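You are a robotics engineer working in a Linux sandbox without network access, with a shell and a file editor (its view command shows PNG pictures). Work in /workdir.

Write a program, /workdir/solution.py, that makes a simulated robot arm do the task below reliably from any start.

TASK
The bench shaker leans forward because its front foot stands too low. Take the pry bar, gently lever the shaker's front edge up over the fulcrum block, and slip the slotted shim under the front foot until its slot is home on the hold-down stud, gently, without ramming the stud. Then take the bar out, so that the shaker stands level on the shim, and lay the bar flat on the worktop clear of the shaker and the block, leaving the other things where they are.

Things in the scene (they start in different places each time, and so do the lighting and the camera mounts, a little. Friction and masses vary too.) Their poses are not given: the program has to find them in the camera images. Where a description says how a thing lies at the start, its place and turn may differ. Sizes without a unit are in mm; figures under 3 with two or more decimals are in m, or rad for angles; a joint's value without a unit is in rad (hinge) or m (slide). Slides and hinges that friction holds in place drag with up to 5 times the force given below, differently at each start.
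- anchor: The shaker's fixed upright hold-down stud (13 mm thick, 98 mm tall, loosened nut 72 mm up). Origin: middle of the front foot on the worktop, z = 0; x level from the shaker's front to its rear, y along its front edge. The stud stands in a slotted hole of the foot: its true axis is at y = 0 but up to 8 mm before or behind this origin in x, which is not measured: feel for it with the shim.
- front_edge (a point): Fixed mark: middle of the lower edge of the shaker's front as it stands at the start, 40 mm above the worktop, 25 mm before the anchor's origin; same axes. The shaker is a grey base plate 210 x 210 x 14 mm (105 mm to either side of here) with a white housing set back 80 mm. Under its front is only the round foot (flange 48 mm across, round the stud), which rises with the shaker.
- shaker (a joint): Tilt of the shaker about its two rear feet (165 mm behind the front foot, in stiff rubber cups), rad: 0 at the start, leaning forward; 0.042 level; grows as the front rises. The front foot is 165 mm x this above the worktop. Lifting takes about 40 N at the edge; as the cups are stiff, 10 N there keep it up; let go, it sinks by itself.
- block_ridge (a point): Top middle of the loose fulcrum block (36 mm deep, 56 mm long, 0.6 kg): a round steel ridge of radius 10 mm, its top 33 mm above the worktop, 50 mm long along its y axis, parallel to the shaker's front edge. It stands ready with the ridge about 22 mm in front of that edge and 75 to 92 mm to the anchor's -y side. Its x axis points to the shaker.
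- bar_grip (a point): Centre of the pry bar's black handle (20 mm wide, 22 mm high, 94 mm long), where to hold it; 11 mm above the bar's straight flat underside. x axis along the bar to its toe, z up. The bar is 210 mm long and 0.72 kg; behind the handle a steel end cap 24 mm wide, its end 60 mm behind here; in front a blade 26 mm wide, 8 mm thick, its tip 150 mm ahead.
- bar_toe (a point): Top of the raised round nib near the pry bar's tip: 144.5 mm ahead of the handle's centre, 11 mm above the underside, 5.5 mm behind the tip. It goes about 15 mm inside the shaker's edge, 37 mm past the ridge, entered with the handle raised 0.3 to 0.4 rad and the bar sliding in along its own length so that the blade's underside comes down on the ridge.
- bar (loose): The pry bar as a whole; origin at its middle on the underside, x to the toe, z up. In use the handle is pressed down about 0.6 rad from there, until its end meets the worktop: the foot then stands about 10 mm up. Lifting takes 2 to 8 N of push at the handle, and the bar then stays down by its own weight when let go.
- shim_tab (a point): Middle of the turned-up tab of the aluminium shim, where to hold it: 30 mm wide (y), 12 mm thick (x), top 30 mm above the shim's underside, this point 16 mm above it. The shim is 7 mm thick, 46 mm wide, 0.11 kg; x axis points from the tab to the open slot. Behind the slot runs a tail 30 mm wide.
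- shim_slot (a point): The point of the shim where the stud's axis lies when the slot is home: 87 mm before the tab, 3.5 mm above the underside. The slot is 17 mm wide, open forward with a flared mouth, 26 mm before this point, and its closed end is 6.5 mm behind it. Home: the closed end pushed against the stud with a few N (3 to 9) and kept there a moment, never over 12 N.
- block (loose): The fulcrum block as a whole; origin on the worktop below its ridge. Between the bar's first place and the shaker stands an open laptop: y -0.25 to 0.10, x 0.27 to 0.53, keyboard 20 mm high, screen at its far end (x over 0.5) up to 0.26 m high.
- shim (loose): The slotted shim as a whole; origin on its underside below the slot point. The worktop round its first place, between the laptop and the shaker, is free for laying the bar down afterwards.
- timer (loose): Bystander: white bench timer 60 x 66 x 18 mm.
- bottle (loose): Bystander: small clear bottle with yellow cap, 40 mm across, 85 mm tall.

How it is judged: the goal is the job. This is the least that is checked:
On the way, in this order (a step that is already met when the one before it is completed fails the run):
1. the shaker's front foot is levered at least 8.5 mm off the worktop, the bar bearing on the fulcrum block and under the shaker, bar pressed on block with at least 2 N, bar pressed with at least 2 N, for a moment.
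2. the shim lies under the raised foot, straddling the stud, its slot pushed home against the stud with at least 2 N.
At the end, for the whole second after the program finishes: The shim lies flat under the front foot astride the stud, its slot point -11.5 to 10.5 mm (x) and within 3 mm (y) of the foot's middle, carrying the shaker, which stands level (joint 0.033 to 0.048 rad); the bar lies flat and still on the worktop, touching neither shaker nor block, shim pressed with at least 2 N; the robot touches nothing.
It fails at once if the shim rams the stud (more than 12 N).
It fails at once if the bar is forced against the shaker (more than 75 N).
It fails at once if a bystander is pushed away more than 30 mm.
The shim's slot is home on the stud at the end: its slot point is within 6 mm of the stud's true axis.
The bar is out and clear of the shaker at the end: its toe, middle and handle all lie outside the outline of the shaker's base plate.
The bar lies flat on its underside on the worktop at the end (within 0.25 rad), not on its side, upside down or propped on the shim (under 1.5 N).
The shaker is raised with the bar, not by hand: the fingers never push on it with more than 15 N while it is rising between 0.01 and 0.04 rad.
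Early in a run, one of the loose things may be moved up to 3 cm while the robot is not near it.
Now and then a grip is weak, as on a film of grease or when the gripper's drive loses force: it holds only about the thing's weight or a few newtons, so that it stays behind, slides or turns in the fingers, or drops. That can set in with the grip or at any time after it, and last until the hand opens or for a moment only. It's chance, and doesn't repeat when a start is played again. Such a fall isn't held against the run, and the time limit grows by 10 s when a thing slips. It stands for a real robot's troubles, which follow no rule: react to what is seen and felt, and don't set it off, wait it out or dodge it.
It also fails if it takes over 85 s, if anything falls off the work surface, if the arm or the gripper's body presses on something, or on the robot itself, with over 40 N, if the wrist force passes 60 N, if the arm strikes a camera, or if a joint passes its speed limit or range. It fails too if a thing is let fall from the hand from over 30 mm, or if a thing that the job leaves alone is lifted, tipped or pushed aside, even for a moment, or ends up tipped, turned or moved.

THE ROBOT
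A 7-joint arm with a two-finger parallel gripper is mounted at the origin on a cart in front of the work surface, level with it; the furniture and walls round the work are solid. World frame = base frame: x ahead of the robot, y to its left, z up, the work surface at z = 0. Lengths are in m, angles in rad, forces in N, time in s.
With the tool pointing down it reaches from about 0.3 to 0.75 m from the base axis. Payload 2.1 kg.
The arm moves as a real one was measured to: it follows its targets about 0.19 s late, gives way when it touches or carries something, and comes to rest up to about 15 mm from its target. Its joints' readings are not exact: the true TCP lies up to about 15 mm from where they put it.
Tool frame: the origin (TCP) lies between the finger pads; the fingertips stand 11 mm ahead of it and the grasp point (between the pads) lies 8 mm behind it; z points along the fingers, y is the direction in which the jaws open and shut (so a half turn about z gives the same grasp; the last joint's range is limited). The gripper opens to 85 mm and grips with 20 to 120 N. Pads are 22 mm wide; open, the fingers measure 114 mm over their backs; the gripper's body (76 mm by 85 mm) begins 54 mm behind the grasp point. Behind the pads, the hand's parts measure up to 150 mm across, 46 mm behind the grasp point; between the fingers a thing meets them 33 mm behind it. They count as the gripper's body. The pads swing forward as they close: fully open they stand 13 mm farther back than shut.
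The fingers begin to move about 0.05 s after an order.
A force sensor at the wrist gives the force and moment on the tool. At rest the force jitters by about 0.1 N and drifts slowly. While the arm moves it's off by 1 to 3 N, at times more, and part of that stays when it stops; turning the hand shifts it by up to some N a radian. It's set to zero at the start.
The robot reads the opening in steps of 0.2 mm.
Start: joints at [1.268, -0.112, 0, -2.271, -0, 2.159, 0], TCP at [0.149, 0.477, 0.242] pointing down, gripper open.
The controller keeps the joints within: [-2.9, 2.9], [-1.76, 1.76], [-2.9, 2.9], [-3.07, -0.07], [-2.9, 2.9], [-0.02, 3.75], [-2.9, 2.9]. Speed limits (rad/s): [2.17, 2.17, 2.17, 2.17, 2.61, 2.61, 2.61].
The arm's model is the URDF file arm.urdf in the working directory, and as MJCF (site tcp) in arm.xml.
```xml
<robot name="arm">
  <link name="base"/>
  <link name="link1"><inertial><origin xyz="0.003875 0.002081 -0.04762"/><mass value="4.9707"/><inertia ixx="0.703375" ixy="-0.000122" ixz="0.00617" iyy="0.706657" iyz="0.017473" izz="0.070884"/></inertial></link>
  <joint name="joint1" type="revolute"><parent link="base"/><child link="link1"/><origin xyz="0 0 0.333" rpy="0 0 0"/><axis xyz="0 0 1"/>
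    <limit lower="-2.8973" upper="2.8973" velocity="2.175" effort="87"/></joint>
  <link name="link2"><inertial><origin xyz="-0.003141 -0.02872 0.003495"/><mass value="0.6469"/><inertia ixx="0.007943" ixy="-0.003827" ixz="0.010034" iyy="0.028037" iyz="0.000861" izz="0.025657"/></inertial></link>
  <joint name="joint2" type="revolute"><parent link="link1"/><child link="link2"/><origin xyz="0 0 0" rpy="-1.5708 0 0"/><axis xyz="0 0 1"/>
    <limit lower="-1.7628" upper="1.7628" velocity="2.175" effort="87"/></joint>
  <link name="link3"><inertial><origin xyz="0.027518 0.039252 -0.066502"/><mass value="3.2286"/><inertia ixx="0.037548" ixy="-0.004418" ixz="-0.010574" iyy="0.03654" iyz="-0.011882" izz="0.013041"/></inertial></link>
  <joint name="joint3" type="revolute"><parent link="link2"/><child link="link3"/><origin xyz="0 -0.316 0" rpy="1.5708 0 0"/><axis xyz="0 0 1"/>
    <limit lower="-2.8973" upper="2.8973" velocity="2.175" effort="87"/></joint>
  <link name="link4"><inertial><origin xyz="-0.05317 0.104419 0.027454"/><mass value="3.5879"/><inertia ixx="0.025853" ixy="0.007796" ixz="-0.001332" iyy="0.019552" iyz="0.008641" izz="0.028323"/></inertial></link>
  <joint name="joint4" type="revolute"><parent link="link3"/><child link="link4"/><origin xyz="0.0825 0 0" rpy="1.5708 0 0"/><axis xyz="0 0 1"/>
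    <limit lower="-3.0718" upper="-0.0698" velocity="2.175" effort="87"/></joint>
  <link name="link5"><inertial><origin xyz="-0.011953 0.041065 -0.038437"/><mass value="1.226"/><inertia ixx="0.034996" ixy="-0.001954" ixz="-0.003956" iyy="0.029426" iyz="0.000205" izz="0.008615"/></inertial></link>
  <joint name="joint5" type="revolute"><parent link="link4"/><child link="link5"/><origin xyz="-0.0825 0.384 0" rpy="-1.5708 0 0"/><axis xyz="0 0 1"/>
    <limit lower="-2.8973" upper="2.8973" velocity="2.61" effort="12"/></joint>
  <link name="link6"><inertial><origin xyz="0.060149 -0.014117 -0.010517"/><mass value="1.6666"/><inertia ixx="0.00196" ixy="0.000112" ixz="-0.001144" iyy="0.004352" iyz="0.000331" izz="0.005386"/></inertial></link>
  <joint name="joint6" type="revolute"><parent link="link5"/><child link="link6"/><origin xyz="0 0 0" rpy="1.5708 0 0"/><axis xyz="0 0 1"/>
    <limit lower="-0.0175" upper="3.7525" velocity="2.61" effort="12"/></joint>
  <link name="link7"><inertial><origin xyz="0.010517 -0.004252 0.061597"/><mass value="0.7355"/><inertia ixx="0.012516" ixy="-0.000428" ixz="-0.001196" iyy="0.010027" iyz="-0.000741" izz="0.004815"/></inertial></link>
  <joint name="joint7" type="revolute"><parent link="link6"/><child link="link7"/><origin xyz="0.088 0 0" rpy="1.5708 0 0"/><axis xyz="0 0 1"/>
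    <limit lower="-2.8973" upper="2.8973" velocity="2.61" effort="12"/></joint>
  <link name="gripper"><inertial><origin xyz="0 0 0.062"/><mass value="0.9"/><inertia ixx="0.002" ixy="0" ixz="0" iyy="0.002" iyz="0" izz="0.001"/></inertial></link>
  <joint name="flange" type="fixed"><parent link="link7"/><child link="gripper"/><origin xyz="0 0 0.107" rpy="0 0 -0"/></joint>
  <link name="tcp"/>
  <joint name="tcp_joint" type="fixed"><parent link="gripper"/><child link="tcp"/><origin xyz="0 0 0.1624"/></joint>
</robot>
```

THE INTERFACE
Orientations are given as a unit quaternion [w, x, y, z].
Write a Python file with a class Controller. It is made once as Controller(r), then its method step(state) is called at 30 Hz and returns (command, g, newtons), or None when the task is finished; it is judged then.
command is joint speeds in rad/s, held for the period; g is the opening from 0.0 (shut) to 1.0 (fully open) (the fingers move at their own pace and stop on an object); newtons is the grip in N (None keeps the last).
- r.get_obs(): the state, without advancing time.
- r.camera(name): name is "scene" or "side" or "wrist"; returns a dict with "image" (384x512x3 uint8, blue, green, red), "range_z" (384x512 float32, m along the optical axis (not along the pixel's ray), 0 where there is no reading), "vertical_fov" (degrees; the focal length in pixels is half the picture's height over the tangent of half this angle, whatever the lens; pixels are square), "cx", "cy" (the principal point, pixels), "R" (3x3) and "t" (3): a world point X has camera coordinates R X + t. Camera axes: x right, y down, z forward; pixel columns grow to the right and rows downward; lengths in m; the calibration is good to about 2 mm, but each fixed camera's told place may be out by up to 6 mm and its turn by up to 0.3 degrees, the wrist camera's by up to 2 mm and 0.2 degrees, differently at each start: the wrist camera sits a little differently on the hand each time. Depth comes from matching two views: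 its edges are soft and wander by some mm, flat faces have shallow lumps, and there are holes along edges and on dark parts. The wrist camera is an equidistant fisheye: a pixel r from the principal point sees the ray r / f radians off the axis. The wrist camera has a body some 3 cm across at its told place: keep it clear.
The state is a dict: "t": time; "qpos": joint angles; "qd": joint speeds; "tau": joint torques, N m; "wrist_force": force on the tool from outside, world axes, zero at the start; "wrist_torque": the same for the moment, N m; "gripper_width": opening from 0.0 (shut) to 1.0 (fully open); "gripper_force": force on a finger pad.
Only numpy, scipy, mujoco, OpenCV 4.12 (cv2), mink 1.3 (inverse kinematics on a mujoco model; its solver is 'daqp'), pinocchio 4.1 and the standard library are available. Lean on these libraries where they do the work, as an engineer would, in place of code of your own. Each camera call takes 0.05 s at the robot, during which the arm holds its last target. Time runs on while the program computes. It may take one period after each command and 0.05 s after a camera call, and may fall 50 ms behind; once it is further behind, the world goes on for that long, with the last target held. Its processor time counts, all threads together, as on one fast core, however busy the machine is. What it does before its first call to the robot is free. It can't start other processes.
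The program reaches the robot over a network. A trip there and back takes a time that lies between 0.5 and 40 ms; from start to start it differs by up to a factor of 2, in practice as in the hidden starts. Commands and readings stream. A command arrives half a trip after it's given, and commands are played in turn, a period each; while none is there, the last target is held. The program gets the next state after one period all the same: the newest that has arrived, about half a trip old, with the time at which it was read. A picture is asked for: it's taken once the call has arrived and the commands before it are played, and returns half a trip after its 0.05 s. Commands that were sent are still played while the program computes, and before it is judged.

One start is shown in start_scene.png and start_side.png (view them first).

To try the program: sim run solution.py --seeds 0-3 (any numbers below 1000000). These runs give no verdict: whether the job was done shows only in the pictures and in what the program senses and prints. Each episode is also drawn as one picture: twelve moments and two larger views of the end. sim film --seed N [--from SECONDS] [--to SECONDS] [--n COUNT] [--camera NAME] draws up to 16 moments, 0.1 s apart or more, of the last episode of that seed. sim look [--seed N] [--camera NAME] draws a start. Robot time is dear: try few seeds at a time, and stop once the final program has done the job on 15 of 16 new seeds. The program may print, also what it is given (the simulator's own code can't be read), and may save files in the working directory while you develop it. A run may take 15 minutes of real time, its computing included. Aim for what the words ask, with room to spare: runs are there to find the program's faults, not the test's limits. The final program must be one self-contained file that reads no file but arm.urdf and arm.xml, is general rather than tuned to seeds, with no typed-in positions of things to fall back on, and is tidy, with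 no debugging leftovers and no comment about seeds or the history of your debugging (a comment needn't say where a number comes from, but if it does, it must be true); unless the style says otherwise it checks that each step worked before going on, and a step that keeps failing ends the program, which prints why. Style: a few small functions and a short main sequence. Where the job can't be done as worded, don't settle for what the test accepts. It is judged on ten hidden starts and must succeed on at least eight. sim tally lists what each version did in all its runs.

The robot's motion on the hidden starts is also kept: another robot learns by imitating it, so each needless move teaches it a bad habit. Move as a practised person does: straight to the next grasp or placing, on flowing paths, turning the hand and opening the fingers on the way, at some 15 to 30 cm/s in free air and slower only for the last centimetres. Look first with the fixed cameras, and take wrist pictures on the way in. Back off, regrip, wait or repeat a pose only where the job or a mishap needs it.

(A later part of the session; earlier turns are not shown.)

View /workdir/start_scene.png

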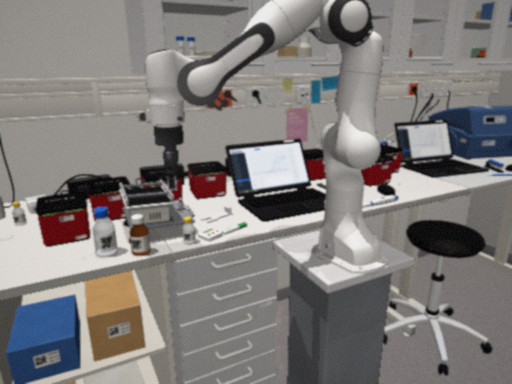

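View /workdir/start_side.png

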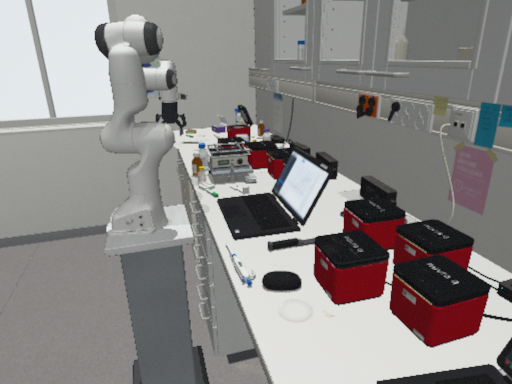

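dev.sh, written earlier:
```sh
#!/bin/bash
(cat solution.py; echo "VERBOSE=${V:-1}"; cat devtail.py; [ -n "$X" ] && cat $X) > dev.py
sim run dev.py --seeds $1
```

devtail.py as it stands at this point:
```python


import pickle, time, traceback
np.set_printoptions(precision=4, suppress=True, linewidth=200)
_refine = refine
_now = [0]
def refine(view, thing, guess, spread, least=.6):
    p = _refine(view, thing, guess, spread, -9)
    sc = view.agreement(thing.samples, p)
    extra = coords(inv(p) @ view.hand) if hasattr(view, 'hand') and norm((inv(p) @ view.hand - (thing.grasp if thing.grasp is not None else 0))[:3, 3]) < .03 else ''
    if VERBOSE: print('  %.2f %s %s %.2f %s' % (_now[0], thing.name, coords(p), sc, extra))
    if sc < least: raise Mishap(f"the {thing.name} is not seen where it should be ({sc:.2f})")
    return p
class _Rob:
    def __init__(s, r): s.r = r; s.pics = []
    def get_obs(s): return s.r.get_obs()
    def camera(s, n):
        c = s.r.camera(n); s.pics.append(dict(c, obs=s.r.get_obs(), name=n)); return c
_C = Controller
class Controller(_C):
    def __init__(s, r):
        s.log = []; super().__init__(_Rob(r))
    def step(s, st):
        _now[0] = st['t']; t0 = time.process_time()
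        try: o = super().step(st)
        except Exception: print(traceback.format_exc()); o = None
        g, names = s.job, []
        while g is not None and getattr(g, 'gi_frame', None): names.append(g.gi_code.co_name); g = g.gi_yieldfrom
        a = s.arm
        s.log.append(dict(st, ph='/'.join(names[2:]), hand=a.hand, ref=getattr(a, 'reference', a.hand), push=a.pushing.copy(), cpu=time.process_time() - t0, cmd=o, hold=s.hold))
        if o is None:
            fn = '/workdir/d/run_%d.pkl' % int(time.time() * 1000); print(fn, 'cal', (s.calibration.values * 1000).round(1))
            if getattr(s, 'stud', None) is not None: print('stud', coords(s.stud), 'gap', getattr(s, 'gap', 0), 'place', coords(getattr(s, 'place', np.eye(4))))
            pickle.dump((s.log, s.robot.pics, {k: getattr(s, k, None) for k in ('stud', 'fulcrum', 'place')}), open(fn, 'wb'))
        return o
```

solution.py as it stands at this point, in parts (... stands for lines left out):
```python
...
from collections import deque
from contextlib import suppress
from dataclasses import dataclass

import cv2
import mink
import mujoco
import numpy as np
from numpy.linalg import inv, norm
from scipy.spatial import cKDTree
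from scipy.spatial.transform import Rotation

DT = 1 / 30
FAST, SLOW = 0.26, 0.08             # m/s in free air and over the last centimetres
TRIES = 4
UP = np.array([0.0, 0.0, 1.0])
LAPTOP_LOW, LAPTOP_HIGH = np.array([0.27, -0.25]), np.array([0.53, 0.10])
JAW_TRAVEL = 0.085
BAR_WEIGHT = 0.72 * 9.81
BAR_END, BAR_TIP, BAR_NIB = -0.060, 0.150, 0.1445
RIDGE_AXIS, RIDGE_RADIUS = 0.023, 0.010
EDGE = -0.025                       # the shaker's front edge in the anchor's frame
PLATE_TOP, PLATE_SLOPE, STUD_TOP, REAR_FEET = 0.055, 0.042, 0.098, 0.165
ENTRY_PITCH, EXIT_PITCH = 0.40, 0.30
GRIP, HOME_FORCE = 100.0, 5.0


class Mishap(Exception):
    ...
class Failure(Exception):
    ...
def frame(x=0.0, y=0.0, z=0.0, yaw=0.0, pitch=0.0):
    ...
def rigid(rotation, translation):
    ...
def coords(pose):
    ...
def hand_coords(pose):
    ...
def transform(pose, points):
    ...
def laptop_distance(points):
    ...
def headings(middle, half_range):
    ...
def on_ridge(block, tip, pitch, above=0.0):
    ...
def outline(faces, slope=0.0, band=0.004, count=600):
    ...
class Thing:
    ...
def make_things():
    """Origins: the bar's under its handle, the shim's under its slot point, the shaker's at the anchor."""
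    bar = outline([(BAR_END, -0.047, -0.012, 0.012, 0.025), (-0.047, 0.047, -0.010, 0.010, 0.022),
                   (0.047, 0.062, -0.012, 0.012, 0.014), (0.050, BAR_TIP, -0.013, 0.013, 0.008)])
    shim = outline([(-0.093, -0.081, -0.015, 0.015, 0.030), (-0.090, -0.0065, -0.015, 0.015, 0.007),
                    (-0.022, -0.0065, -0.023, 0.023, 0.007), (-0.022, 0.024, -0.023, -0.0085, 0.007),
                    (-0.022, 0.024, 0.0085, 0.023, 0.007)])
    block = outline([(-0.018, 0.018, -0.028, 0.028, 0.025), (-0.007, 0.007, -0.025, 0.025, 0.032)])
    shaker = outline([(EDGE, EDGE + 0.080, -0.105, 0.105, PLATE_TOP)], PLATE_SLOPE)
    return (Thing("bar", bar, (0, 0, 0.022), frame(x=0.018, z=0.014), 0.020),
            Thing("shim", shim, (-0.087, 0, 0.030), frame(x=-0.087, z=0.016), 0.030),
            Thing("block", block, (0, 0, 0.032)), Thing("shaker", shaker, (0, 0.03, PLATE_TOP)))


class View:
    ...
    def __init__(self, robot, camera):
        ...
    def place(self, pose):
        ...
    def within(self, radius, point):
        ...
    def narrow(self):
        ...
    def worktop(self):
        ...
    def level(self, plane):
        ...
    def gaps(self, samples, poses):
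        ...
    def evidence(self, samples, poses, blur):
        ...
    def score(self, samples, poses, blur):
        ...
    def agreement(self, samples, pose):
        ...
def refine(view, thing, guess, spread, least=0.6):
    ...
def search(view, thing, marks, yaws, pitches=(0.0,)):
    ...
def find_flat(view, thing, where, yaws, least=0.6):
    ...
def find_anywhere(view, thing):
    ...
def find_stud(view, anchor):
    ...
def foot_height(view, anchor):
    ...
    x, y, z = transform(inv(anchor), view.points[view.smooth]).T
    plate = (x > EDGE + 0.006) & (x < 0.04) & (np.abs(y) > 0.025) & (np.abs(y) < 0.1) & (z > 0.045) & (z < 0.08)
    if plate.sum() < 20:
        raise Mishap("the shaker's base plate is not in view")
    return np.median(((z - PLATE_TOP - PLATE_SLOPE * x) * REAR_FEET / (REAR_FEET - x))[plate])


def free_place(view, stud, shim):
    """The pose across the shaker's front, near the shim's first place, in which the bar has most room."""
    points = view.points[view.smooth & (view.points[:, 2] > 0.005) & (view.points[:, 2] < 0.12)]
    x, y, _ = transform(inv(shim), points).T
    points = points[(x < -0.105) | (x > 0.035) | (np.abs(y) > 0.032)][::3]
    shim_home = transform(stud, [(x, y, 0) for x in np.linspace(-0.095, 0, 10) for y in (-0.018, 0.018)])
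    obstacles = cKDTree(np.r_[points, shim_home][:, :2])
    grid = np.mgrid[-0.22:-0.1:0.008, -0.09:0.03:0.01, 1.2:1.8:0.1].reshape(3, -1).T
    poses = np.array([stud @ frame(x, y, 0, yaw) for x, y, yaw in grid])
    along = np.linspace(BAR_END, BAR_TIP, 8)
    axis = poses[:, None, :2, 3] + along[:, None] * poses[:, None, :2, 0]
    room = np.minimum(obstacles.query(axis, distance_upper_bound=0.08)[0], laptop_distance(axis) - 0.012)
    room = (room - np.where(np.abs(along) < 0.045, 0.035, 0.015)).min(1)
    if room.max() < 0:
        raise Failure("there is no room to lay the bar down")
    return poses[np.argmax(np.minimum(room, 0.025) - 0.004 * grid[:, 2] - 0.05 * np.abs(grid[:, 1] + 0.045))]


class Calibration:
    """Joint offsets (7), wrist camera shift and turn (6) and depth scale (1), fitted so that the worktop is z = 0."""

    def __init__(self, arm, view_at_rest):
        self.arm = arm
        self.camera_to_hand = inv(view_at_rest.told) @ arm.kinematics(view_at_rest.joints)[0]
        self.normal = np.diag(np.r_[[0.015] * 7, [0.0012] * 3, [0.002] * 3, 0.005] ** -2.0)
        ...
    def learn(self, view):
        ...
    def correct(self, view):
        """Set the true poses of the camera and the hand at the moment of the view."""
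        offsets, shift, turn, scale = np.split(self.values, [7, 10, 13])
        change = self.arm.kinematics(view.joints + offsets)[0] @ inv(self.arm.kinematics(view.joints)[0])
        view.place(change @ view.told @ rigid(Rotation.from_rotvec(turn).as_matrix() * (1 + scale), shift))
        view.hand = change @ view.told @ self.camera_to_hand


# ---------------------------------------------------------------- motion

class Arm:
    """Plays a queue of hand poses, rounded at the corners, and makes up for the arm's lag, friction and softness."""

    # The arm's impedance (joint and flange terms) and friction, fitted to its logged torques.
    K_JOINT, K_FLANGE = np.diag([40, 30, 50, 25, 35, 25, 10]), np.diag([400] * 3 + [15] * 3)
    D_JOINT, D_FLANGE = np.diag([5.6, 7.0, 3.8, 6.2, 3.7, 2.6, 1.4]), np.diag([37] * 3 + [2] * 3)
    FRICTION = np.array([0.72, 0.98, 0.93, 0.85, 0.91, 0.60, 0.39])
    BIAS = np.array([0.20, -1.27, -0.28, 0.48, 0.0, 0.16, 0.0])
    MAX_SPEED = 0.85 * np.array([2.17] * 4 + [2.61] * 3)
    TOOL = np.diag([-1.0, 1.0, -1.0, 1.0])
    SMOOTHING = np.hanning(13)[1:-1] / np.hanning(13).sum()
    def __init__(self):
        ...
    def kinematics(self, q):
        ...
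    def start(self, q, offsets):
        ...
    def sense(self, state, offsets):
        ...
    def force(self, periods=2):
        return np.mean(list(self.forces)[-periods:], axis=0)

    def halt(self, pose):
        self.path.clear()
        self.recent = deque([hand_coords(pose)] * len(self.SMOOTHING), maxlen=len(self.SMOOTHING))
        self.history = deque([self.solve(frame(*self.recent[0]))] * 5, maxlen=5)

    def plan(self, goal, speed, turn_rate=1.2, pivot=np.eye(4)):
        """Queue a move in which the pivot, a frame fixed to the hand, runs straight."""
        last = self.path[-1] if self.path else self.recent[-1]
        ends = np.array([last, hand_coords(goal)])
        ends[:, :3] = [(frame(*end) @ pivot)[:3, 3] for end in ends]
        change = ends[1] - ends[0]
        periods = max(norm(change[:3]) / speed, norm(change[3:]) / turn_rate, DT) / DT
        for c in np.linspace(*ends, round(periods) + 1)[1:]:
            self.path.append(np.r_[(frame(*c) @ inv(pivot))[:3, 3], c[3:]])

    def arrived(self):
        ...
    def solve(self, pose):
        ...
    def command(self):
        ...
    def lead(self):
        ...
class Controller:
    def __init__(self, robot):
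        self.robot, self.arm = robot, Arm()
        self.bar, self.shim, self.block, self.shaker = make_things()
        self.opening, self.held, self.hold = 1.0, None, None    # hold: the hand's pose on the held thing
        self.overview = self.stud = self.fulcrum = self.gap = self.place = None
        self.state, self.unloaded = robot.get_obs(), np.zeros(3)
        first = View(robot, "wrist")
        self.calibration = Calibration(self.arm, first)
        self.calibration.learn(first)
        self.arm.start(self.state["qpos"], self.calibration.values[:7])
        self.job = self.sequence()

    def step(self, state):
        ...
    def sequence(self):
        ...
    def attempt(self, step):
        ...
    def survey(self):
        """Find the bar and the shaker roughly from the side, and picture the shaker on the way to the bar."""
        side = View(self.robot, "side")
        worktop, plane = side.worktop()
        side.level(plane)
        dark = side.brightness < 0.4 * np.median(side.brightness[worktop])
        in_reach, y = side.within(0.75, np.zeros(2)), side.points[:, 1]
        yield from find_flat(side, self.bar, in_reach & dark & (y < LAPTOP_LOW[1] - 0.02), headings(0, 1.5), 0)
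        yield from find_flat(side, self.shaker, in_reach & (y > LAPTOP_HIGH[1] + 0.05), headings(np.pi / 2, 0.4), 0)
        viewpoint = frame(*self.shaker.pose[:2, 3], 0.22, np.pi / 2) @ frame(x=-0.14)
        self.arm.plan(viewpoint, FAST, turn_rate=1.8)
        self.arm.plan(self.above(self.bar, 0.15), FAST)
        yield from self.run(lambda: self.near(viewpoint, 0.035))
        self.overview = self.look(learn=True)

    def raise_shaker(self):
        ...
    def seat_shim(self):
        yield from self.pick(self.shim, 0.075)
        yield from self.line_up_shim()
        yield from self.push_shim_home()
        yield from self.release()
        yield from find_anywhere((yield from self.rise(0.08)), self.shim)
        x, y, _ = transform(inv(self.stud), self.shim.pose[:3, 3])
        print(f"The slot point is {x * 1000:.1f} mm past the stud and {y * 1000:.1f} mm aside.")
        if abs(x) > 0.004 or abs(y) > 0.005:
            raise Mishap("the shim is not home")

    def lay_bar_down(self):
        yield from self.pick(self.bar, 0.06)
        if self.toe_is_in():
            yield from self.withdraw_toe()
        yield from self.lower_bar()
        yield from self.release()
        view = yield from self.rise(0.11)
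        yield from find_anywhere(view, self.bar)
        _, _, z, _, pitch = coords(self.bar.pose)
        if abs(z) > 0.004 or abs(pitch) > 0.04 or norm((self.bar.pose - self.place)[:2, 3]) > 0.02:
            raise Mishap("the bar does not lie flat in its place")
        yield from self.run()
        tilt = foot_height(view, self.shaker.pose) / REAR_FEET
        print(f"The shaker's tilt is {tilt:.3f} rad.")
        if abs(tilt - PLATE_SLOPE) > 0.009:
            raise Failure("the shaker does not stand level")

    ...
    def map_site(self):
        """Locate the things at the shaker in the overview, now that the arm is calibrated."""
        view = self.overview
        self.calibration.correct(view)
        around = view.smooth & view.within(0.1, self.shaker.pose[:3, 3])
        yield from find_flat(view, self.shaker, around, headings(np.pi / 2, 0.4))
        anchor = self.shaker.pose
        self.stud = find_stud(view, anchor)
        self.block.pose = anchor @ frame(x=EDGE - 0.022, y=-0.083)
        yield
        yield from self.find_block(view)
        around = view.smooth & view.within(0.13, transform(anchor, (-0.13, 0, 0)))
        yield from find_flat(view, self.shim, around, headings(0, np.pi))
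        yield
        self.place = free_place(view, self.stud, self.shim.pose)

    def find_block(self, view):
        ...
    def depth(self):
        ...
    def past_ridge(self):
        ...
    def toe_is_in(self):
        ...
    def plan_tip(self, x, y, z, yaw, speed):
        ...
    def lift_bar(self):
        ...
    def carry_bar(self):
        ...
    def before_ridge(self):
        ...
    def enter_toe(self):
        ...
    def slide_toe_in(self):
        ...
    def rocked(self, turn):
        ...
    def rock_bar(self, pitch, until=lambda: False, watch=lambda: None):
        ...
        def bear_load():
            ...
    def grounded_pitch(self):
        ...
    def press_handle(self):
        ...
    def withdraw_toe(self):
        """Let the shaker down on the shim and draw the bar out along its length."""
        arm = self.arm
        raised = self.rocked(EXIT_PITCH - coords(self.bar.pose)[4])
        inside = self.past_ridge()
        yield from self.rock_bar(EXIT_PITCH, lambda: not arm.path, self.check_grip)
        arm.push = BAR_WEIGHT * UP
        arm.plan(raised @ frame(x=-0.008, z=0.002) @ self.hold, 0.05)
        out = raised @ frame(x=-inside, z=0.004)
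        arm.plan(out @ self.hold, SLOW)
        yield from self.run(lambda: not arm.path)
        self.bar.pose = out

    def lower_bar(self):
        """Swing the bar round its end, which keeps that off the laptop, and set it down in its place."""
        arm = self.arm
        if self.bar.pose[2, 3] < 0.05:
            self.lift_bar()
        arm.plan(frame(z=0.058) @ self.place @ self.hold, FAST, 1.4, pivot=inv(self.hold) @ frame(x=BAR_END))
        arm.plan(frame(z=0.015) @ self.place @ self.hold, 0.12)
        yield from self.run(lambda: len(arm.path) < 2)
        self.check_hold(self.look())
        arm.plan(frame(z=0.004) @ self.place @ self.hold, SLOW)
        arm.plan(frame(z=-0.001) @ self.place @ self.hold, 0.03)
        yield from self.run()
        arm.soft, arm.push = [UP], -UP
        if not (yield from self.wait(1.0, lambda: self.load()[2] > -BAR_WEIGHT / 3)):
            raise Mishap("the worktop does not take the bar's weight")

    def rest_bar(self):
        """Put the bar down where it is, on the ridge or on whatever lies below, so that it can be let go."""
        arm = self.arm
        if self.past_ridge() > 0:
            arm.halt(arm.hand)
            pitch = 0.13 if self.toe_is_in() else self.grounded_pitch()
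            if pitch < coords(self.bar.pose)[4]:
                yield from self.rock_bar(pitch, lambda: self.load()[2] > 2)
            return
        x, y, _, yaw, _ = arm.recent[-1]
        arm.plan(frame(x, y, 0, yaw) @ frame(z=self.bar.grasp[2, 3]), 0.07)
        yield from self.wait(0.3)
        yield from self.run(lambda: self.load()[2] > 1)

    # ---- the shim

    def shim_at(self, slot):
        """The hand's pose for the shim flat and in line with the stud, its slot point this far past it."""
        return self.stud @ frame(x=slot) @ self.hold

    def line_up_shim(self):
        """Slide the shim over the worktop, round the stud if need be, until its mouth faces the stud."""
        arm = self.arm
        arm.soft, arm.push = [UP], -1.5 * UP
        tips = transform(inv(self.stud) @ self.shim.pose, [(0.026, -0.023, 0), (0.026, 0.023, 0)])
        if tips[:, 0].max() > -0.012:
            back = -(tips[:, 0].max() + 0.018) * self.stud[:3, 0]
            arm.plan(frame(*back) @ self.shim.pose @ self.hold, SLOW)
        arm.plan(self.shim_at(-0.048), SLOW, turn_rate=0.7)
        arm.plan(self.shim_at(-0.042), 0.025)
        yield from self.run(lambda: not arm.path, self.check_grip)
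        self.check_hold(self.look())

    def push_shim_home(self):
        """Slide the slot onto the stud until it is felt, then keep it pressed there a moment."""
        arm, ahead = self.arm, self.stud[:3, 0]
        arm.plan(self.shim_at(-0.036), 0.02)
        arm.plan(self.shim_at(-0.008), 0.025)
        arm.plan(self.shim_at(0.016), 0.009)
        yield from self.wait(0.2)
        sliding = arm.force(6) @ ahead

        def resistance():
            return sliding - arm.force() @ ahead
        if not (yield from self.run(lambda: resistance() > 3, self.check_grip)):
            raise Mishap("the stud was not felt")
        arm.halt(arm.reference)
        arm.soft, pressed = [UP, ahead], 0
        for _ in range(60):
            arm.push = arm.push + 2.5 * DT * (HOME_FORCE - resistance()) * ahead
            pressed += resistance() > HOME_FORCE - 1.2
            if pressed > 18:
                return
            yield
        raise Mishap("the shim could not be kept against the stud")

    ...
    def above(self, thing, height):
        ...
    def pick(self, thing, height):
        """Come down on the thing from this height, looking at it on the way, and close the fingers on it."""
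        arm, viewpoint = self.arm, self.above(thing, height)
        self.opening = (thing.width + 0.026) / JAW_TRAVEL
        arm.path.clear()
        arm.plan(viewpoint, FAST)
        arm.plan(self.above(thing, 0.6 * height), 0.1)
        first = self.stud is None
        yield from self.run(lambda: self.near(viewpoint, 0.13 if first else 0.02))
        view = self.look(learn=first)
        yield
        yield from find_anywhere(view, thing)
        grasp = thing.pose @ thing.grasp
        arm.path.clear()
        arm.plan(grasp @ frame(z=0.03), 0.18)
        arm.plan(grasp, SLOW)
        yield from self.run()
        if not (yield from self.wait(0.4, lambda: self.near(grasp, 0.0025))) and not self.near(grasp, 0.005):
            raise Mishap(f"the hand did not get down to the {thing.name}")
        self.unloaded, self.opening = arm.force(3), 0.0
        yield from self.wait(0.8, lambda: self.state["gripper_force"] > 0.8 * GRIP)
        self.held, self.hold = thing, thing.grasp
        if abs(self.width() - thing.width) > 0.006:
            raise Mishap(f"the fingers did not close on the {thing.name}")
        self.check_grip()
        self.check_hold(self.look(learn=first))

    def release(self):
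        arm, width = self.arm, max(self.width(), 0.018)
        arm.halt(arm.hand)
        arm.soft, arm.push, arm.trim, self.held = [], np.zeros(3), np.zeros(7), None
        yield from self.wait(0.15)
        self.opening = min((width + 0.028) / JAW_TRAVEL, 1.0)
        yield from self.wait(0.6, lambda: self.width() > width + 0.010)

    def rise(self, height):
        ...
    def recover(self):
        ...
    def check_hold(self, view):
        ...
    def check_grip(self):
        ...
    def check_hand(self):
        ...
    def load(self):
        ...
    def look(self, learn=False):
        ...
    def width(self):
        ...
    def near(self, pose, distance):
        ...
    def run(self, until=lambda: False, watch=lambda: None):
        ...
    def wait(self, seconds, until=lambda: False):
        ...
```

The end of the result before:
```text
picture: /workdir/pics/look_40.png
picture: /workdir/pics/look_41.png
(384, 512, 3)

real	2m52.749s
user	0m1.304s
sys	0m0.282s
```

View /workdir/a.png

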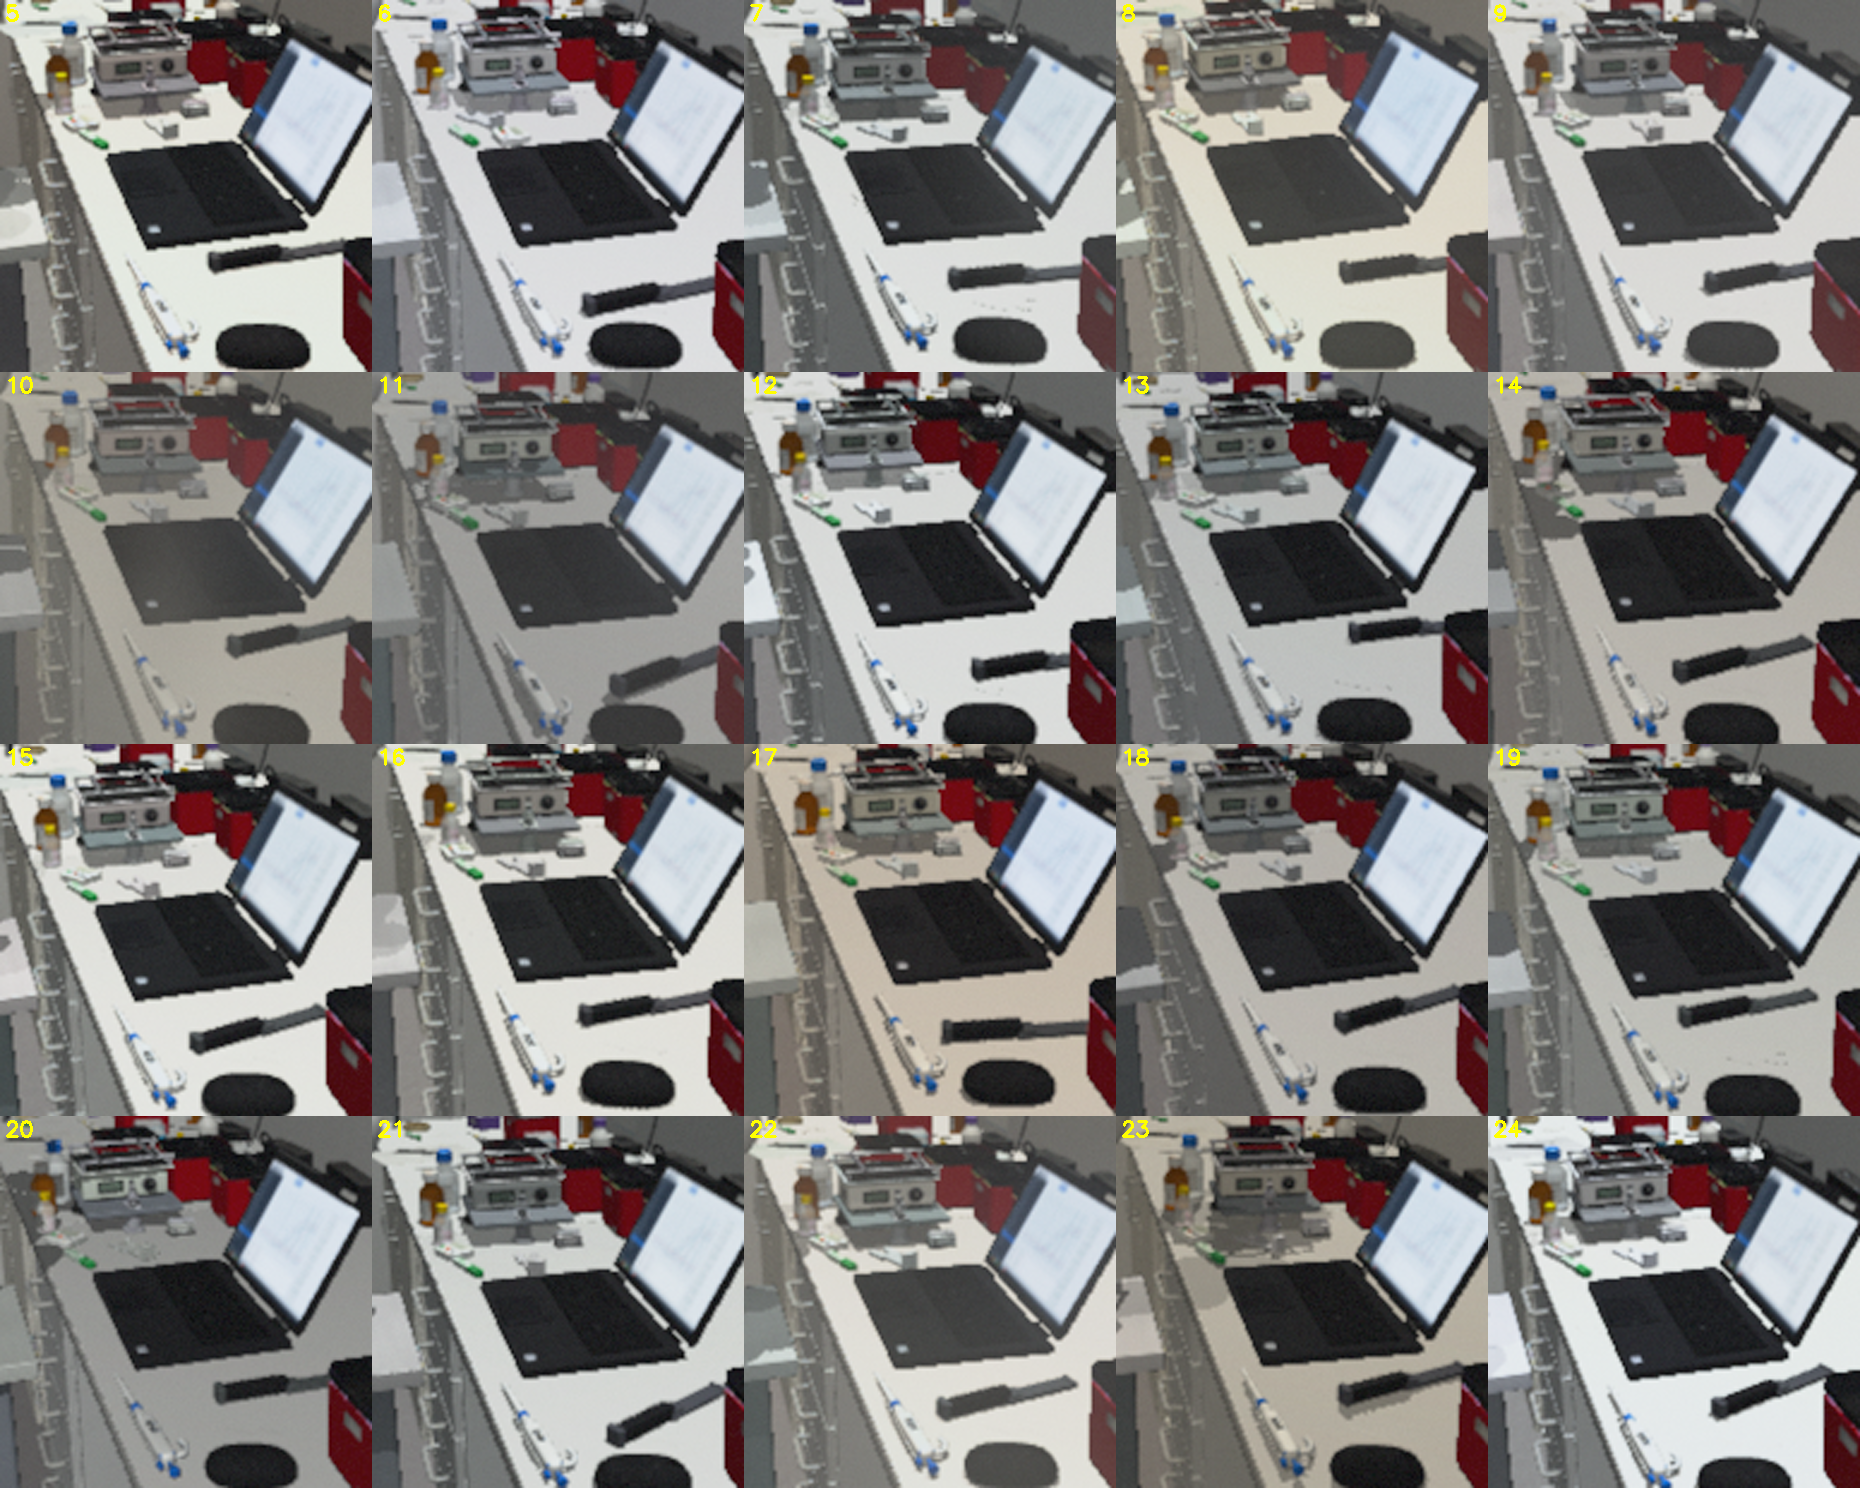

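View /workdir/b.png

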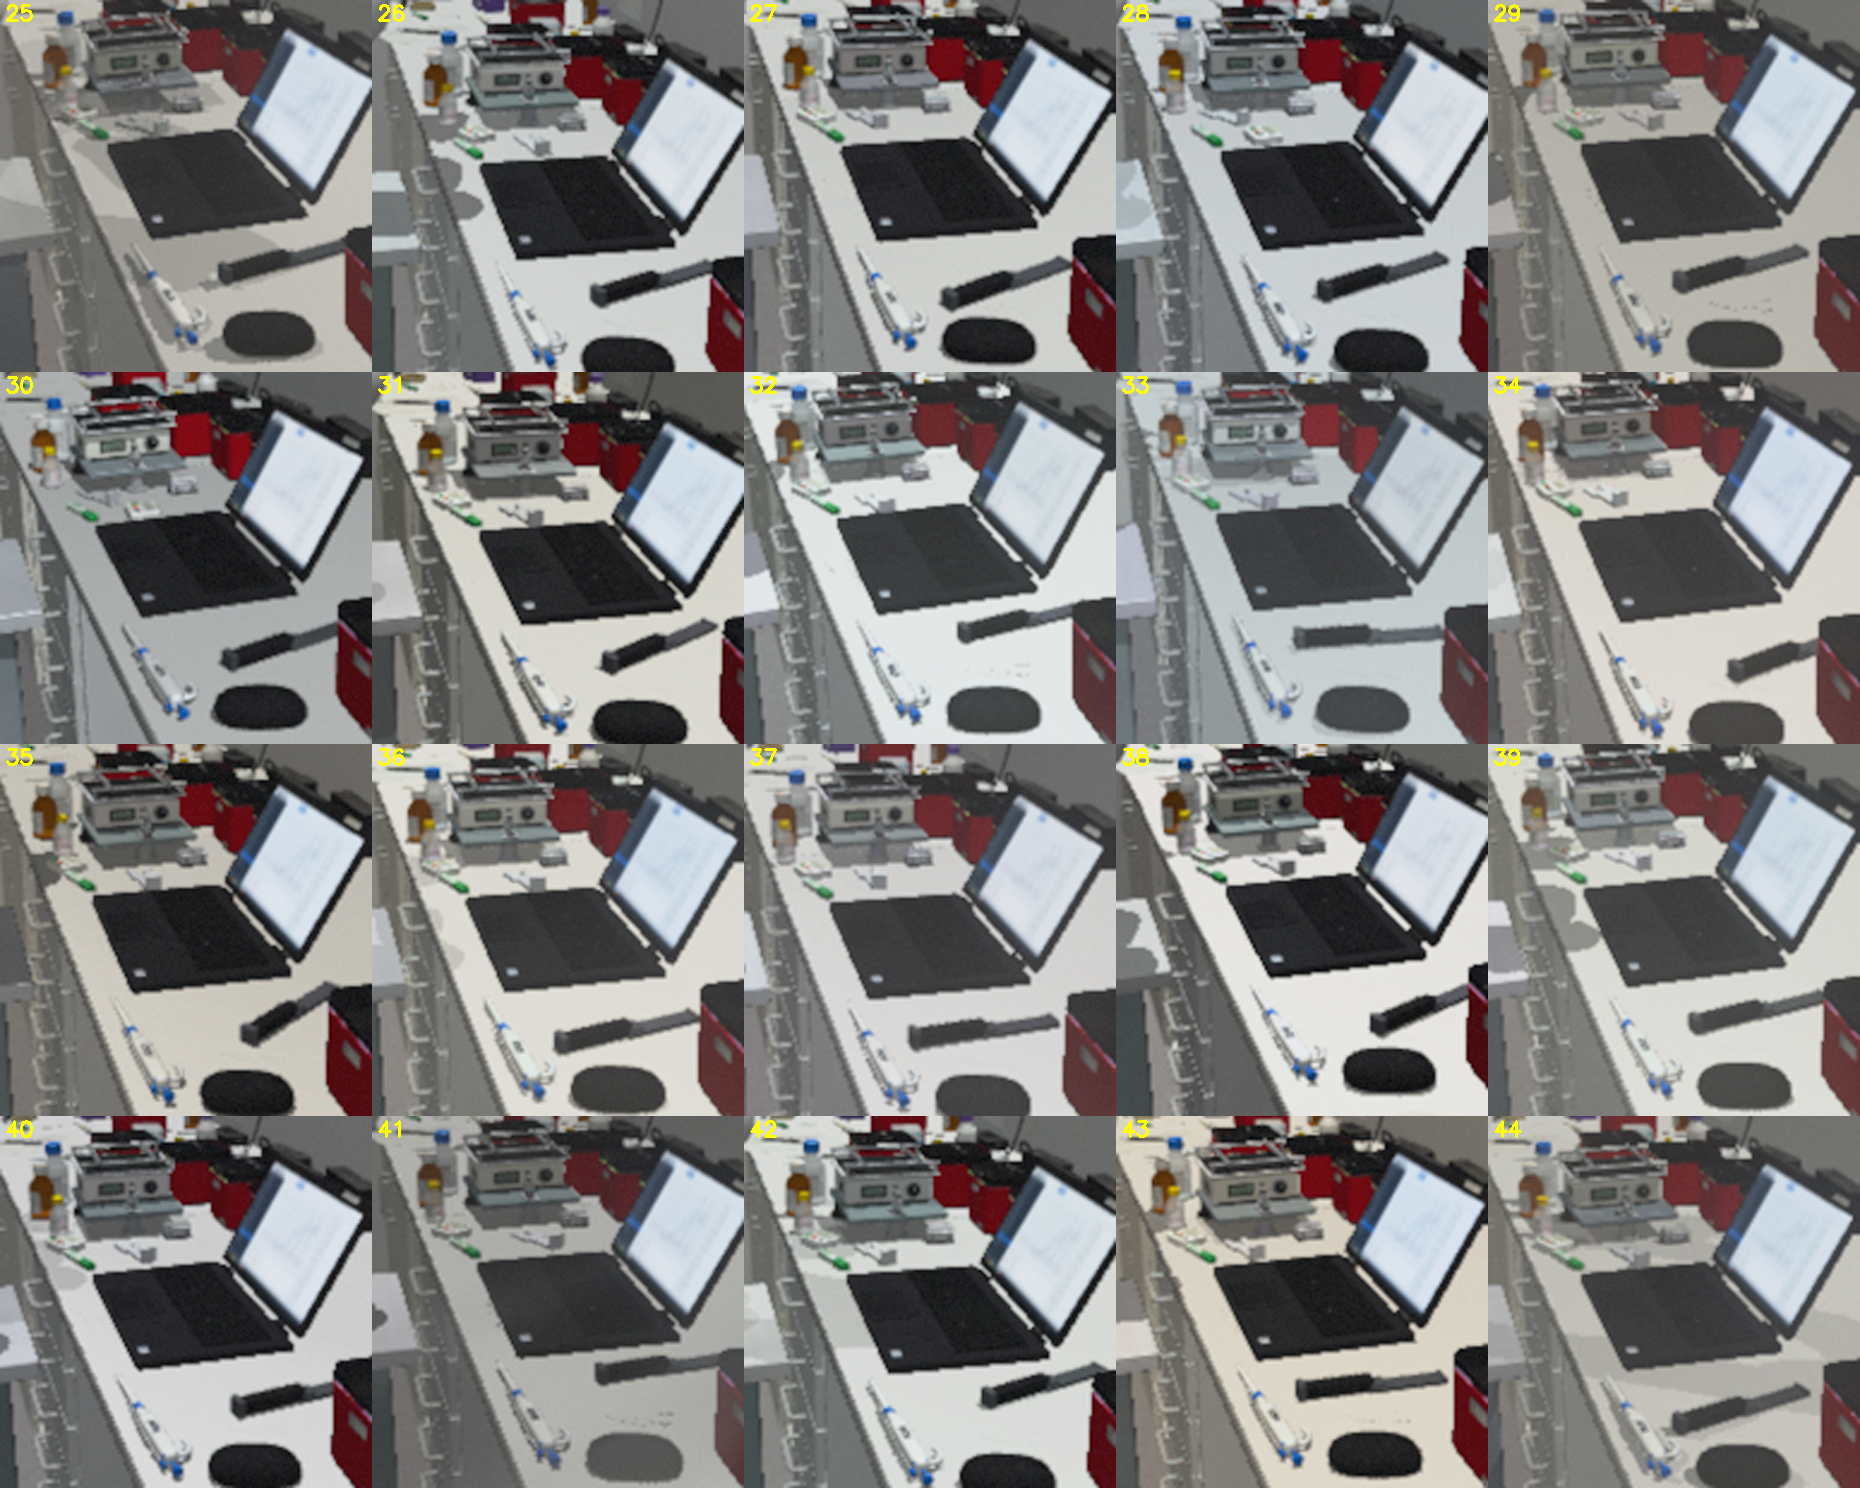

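```bash
cd /workdir; python - <<'E'
s=open('solution.py').read()
def rep(a,b,n=1):
    global s
    assert s.count(a)>=1,a
    s=s.replace(a,b)
a=s.index("def free_place(");b=s.index("class Calibration")
s=s[:a]+s[b:]
rep("# ---------------------------------------------------------------- motion\n",'''# ---------------------------------------------------------------- room on the worktop

def rectangle(x0, x1, half_width):
    """Points covering a rectangle about the x axis."""
    xs, ys = np.linspace(x0, x1, round((x1 - x0) / 0.012) + 2), np.linspace(-half_width, half_width, 4)
    return np.array([(x, y, 0) for x in xs for y in ys])


BAR_PLAN = rectangle(BAR_END, BAR_TIP, 0.013)
SHIM_PLAN = np.r_[rectangle(-0.093, -0.022, 0.015), rectangle(-0.022, 0.026, 0.023)]
FINGERS_PLAN, HAND_PLAN = rectangle(-0.011, 0.011, 0.034), rectangle(-0.042, 0.042, 0.068)


def room(obstacles, plan, poses):
    """The distance from a plan view, put at each of the poses (x, y, yaw), to the nearest of the obstacle points."""
    cell, half = 0.002, 0.4
    free = np.ones((round(2 * half / cell),) * 2, np.uint8)

    def cells(x, y):
        return tuple(np.clip((v + half) / cell, 0, len(free) - 1).astype(int) for v in (x, y))
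    free[cells(obstacles[:, 0], obstacles[:, 1])] = 0
    distance = cell * cv2.distanceTransform(free, cv2.DIST_L2, 5)
    x, y, yaw = np.moveaxis(poses, -1, 0)[..., None]
    cos, sin = np.cos(yaw), np.sin(yaw)
    return distance[cells(x + cos * plan[:, 0] - sin * plan[:, 1], y + sin * plan[:, 0] + cos * plan[:, 1])].min(-1)


def clutter(view, stud, shim):
    """Points, in the stud's frame, of all that stands on the worktop except the shim."""
    points = view.points[view.smooth & (view.points[:, 2] > 0.005) & (view.points[:, 2] < 0.15)]
    x, y, z = transform(inv(shim), points).T
    on_shim = (x > -0.102) & (x < 0.033) & (np.abs(y) < np.where(x < -0.03, 0.023, 0.029)) & (z < 0.036)
    laptop = np.mgrid[LAPTOP_LOW[0]:0.65:0.004, 0:LAPTOP_HIGH[1] + 0.012:0.004].reshape(2, -1).T
    laptop = np.c_[laptop, np.where(laptop[:, 0] > LAPTOP_HIGH[0], 0.26, 0.02)]
    return transform(inv(stud), np.r_[points[~on_shim], laptop])


def shim_route(obstacles, start):
    """Poses (x, y, yaw) of the tab in the stud's frame: one to go by, and one with the slot's mouth at the stud.

    The route is direct and square to the shaker unless something stands in its way.
    """
    plan = np.r_[SHIM_PLAN + (TAB, 0, 0), FINGERS_PLAN]
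    rng, routes = np.random.default_rng(0), []
    for yaw in np.arange(-0.4, 0.41, 0.1):
        def tab(slot):
            return np.r_[(slot - TAB) * np.cos(yaw), (slot - TAB) * np.sin(yaw), yaw]
        detours = np.r_[np.zeros((1, 3)), rng.normal(0, (0.018, 0.018, 0.2), (24, 3))]
        routes += [(start, (start + tab(MOUTH)) / 2 + detour, tab(MOUTH), tab(0)) for detour in detours]
    routes = np.array(routes)
    legs = np.linspace(routes[:, :-1], routes[:, 1:], 7, axis=2)[:, :, 1:]
    clear = room(obstacles[obstacles[:, 2] < 0.04], plan, legs).min((1, 2))
    past_stud = room(np.zeros((1, 2)), plan, legs[:, :2]).min((1, 2)) - 0.006
    length = norm(np.diff(routes, axis=1) * (1, 1, 0.07), axis=2).sum(1)
    merit = np.minimum(np.minimum(clear, past_stud), 0.009) - 0.02 * length - 0.008 * np.abs(routes[:, 3, 2])
    return routes[np.argmax(merit), 1:3]


def resting_place(obstacles, grasp):
    """The pose (x, y, yaw) in the stud's frame at which the bar and the hand on it have most room."""
    poses = np.mgrid[-0.23:-0.09:0.006, -0.13:0.04:0.012, -0.8:1.85:0.1].reshape(3, -1).T
    poses = poses[room(obstacles, np.linspace((BAR_END, 0, 0), (BAR_TIP, 0, 0), 8), poses) > 0.016]
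    if not len(poses):
        raise Failure("there is no room to lay the bar down")
    clear = np.minimum(room(obstacles, np.r_[BAR_PLAN, transform(grasp, FINGERS_PLAN)], poses),
                       room(obstacles[obstacles[:, 2] > 0.05], transform(grasp, HAND_PLAN), poses))
    detour = norm(poses[:, :2] - (-0.17, -0.06), axis=1)
    return poses[np.argmax(np.minimum(clear, 0.024) - 0.002 * np.abs(poses[:, 2]) - 0.04 * detour)]


# ---------------------------------------------------------------- motion
''')
rep("from scipy.spatial import cKDTree\n","")
rep("RIDGE_AXIS, RIDGE_RADIUS = ","TAB, MOUTH = 0.087, -0.044          # slot point ahead of the tab; slot point past the stud when lined up\nRIDGE_AXIS, RIDGE_RADIUS = ")
rep("(-0.087, 0, 0.030), frame(x=-0.087,","(-TAB, 0, 0.030), frame(x=-TAB,")
rep("self.place = free_place(view, self.stud, self.shim.pose)","self.clutter = clutter(view, self.stud, self.shim.pose)")
rep("self.gap = self.place = None","self.gap = self.clutter = None")
rep("view.within(0.13, transform(anchor, (-0.13, 0, 0)))","view.within(0.15, transform(anchor, (-0.13, 0.02, 0)))")
rep("< 0.4 * np.median","< 0.75 * np.median")
rep('''        yield from self.pick(self.bar, 0.06)
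        if self.toe_is_in():
            yield from self.withdraw_toe()
        yield from self.lower_bar()
''','''        yield from self.pick(self.bar, 0.06)
        shim = transform(inv(self.stud) @ self.shim.pose, rectangle(-0.093, 0, 0.015))
        x, y, yaw = resting_place(np.r_[self.clutter, shim], self.bar.grasp)
        place = self.stud @ frame(x, y, 0, yaw)
        if self.toe_is_in():
            yield from self.withdraw_toe()
        else:
            self.lift_bar()
        yield from self.lower_bar(place)
''')
rep("(self.bar.pose - self.place)","(self.bar.pose - place)")
a=s.index("    def lower_bar(self");b=s.index("        yield from self.run()\n        arm.soft, arm.push = [UP], -UP")
s=s[:a]+'''    def lower_bar(self, place):
        """Swing the bar round its end, keeping that off the laptop's screen, and set it down in its place."""
        arm, end = self.arm, inv(self.hold) @ frame(x=BAR_END)
        over = frame(z=0.052) @ place @ self.hold
        start, goal = hand_coords(arm.planned() @ end), hand_coords(over @ end)
        via = start + 0.6 * (goal - start)
        via[0] = min(via[0], start[0])
        arm.plan(frame(*via) @ inv(end), FAST, 1.4, pivot=end)
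        arm.plan(over, FAST, 1.4, pivot=end)
        arm.plan(frame(z=0.015) @ place @ self.hold, 0.12)
        yield from self.run(lambda: len(arm.path) < 2)
        self.check_hold(self.look())
        arm.plan(frame(z=0.004) @ place @ self.hold, SLOW)
        arm.plan(frame(z=-0.001) @ place @ self.hold, 0.03)
'''+s[b:]
rep('''        out = raised @ frame(x=-inside, z=0.004)
        arm.plan(out @ self.hold, SLOW)
        yield from self.run(lambda: not arm.path)
        self.bar.pose = out
''','''        arm.plan(raised @ frame(x=-inside - 0.015, z=0.006) @ self.hold, 0.1)
''')
rep('''        last = self.path[-1] if self.path else self.recent[-1]
        ends = np.array([last, hand_coords(goal)])
''','''        ends = np.array([hand_coords(self.planned()), hand_coords(goal)])
''')
rep('''    def plan(self, goal''','''    def planned(self):
        """Where the queued moves end."""
        return frame(*(self.path or self.recent)[-1])

    def plan(self, goal''')
rep("x, y, _, yaw, _ = arm.recent[-1]","x, y, _, yaw, _ = coords(arm.planned())")
a=s.index("    def shim_at(self");b=s.index("        yield from self.wait(0.2)\n        sliding")
s=s[:a]+'''    def line_up_shim(self):
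        """Slide the shim over the worktop until its mouth faces the stud. Returns its pose once home."""
        arm = self.arm
        arm.soft, arm.push = [UP], -1.5 * UP
        bar = transform(inv(self.stud) @ self.bar.pose, BAR_PLAN) * (1, 1, 0)
        tab = coords(inv(self.stud) @ self.shim.pose @ frame(x=-TAB))[[0, 1, 3]]
        for x, y, yaw in shim_route(np.r_[self.clutter, bar], tab):
            arm.plan(self.stud @ frame(x, y, 0, yaw) @ frame(x=TAB) @ self.hold, 0.1, turn_rate=0.7)
        home = self.stud @ frame(yaw=yaw)
        arm.plan(home @ frame(x=MOUTH + 0.003) @ self.hold, 0.015)
        yield from self.run(lambda: not arm.path, self.check_grip)
        self.check_hold(self.look())
        return home

    def push_shim_home(self, home):
        """Slide the slot onto the stud until that is felt, then keep it pressed there a moment."""
        arm, ahead = self.arm, home[:3, 0]
        for slot, speed in ((-0.036, 0.02), (-0.007, 0.025), (0.016, 0.01)):
            arm.plan(home @ frame(x=slot) @ self.hold, speed)
'''+s[b:]
rep('''        yield from self.line_up_shim()
        yield from self.push_shim_home()
''','''        home = yield from self.line_up_shim()
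        yield from self.push_shim_home(home)
''')
rep("(thing.width + 0.026)","(thing.width + 0.02)");rep("(width + 0.028)","(width + 0.022)")
open('solution.py','w').write(s)
s=open('devtail.py').read()
s=s.replace("class _Rob:",'''_sr, _rp = shim_route, resting_place
def shim_route(o, st):
    r = _sr(o, st); legs = np.r_[np.linspace(st, r[0], 12), np.linspace(r[0], r[1], 12)]
    print('  route', st, r.ravel(), 'room %.4f' % room(o[o[:, 2] < .04], np.r_[SHIM_PLAN + (TAB, 0, 0), FINGERS_PLAN], legs).min()); return r
def resting_place(o, g):
    r = _rp(o, g); print('  place', r, 'room %.4f' % room(o, np.r_[BAR_PLAN, transform(g, FINGERS_PLAN)], r[None])[0]); return r
class _Rob:''').replace(", 'place', coords(getattr(s, 'place', np.eye(4)))","").replace("'place')}","'clutter')}")
open('devtail.py','w').write(s)
E
sim run --help >/dev/null; V=0 ./dev.sh 4,6,28,30
```

```text
seed 4: ran (31.65 s, 0.06 s of it while the program computed)
  peaks (forces smoothed over 0.04 s; joint_speed as a share of its limit): {'wrist_N': 8.59, 'joint_speed': 0.69}
  printed:
    The foot is up 11.9 mm.
      route [-0.1018  0.0556  0.6549] [-0.1232  0.029   0.2692 -0.131   0.     -0.    ] room 0.0088
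    The slot point is 2.2 mm past the stud and -1.0 mm aside.
      place [-0.176 -0.106 -0.3  ] room 0.0272
    The shaker's tilt is 0.043 rad.
    Done: the shaker stands level on the shim and the bar is laid down.
    /workdir/d/run_1799226219947.pkl cal [ 0.   3.3  2.1 -8.5 25.9 -6.5 -1.6 -0.4  0.2 -0.7  0.2  0.1  0.1 -1.5]
    stud [ 0.4255  0.382   0.      1.5464 -0.    ] gap 0.022014594087182614
seed 6: ran (39.81 s, 0.05 s of it while the program computed)
  peaks (forces smoothed over 0.04 s; joint_speed as a share of its limit): {'wrist_N': 16.48, 'joint_speed': 0.83}
  printed:
    8.1 s, raise_shaker: the bar is not seen where it should be (0.46)
    The foot is up 11.2 mm.
      route [-0.1146  0.0729  0.4671] [-0.1188  0.0517  0.4322 -0.131   0.     -0.    ] room 0.0100
    The slot point is 1.7 mm past the stud and -2.3 mm aside.
      place [-0.182 -0.046 -0.8  ] room 0.0256
    The shaker's tilt is 0.042 rad.
    Done: the shaker stands level on the shim and the bar is laid down.
    /workdir/d/run_1799226230937.pkl cal [  0.    6.9   0.5  -8.6  25.4  -1.9 -10.5  -0.5  -0.3   0.5   0.7  -0.1  -0.1  -4.6]
    stud [ 0.4343  0.3948  0.      1.5828 -0.    ] gap 0.021071867477211813
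seed 28: ran (33.42 s, 0.05 s of it while the program computed)
  peaks (forces smoothed over 0.04 s; joint_speed as a share of its limit): {'wrist_N': 8.56, 'joint_speed': 0.79}
  printed:
    The foot is up 11.9 mm.
      route [-0.0941  0.0552  0.5591] [-0.1086  0.0428  0.4782 -0.131   0.     -0.    ] room 0.0040
    16.9 s, seat_shim: the grip is weak
      route [-0.1087  0.0427  0.4408] [-0.1195  0.0279  0.1704 -0.1303  0.0131 -0.1   ] room 0.0060
    The slot point is 0.9 mm past the stud and 0.5 mm aside.
      place [-0.17 -0.07 -0.6 ] room 0.0260
    The shaker's tilt is 0.043 rad.
    Done: the shaker stands level on the shim and the bar is laid down.
    /workdir/d/run_1799226225008.pkl cal [ 0.   4.3  2.1 -7.4 25.5 -5.9 -3.1 -0.3 -0.2 -0.1 -3.5 -2.  -0.5 -6.1]
    stud [ 0.427   0.393   0.      1.5396 -0.    ] gap 0.022840055523745705
seed 30: ran (30.97 s, 0.07 s of it while the program computed)
  peaks (forces smoothed over 0.04 s; joint_speed as a share of its limit): {'wrist_N': 9.47, 'joint_speed': 0.65}
  printed:
    The foot is up 10.6 mm.
      route [-0.0589  0.0898  0.3261] [-0.095   0.0449  0.1631 -0.131   0.     -0.    ] room 0.0000
    The slot point is 2.2 mm past the stud and -1.6 mm aside.
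      place [-0.158 -0.07  -0.8  ] room 0.0232
    The shaker's tilt is 0.041 rad.
    Done: the shaker stands level on the shim and the bar is laid down.
    /workdir/d/run_1799226223200.pkl cal [  0.    3.8   2.5 -10.8  25.2  -2.9  -2.1  -0.1  -0.   -0.1  -3.    0.9   0.2  -3.2]
    stud [ 0.4233  0.3525 -0.      1.5896 -0.    ] gap 0.020046088729125076
seed 4 drawn, picture: /workdir/pics/film_17_4.png
seed 6 drawn, picture: /workdir/pics/film_17_6.png
seed 28 drawn, picture: /workdir/pics/film_17_28.png
seed 30 drawn, picture: /workdir/pics/film_17_30.png
4 run
```

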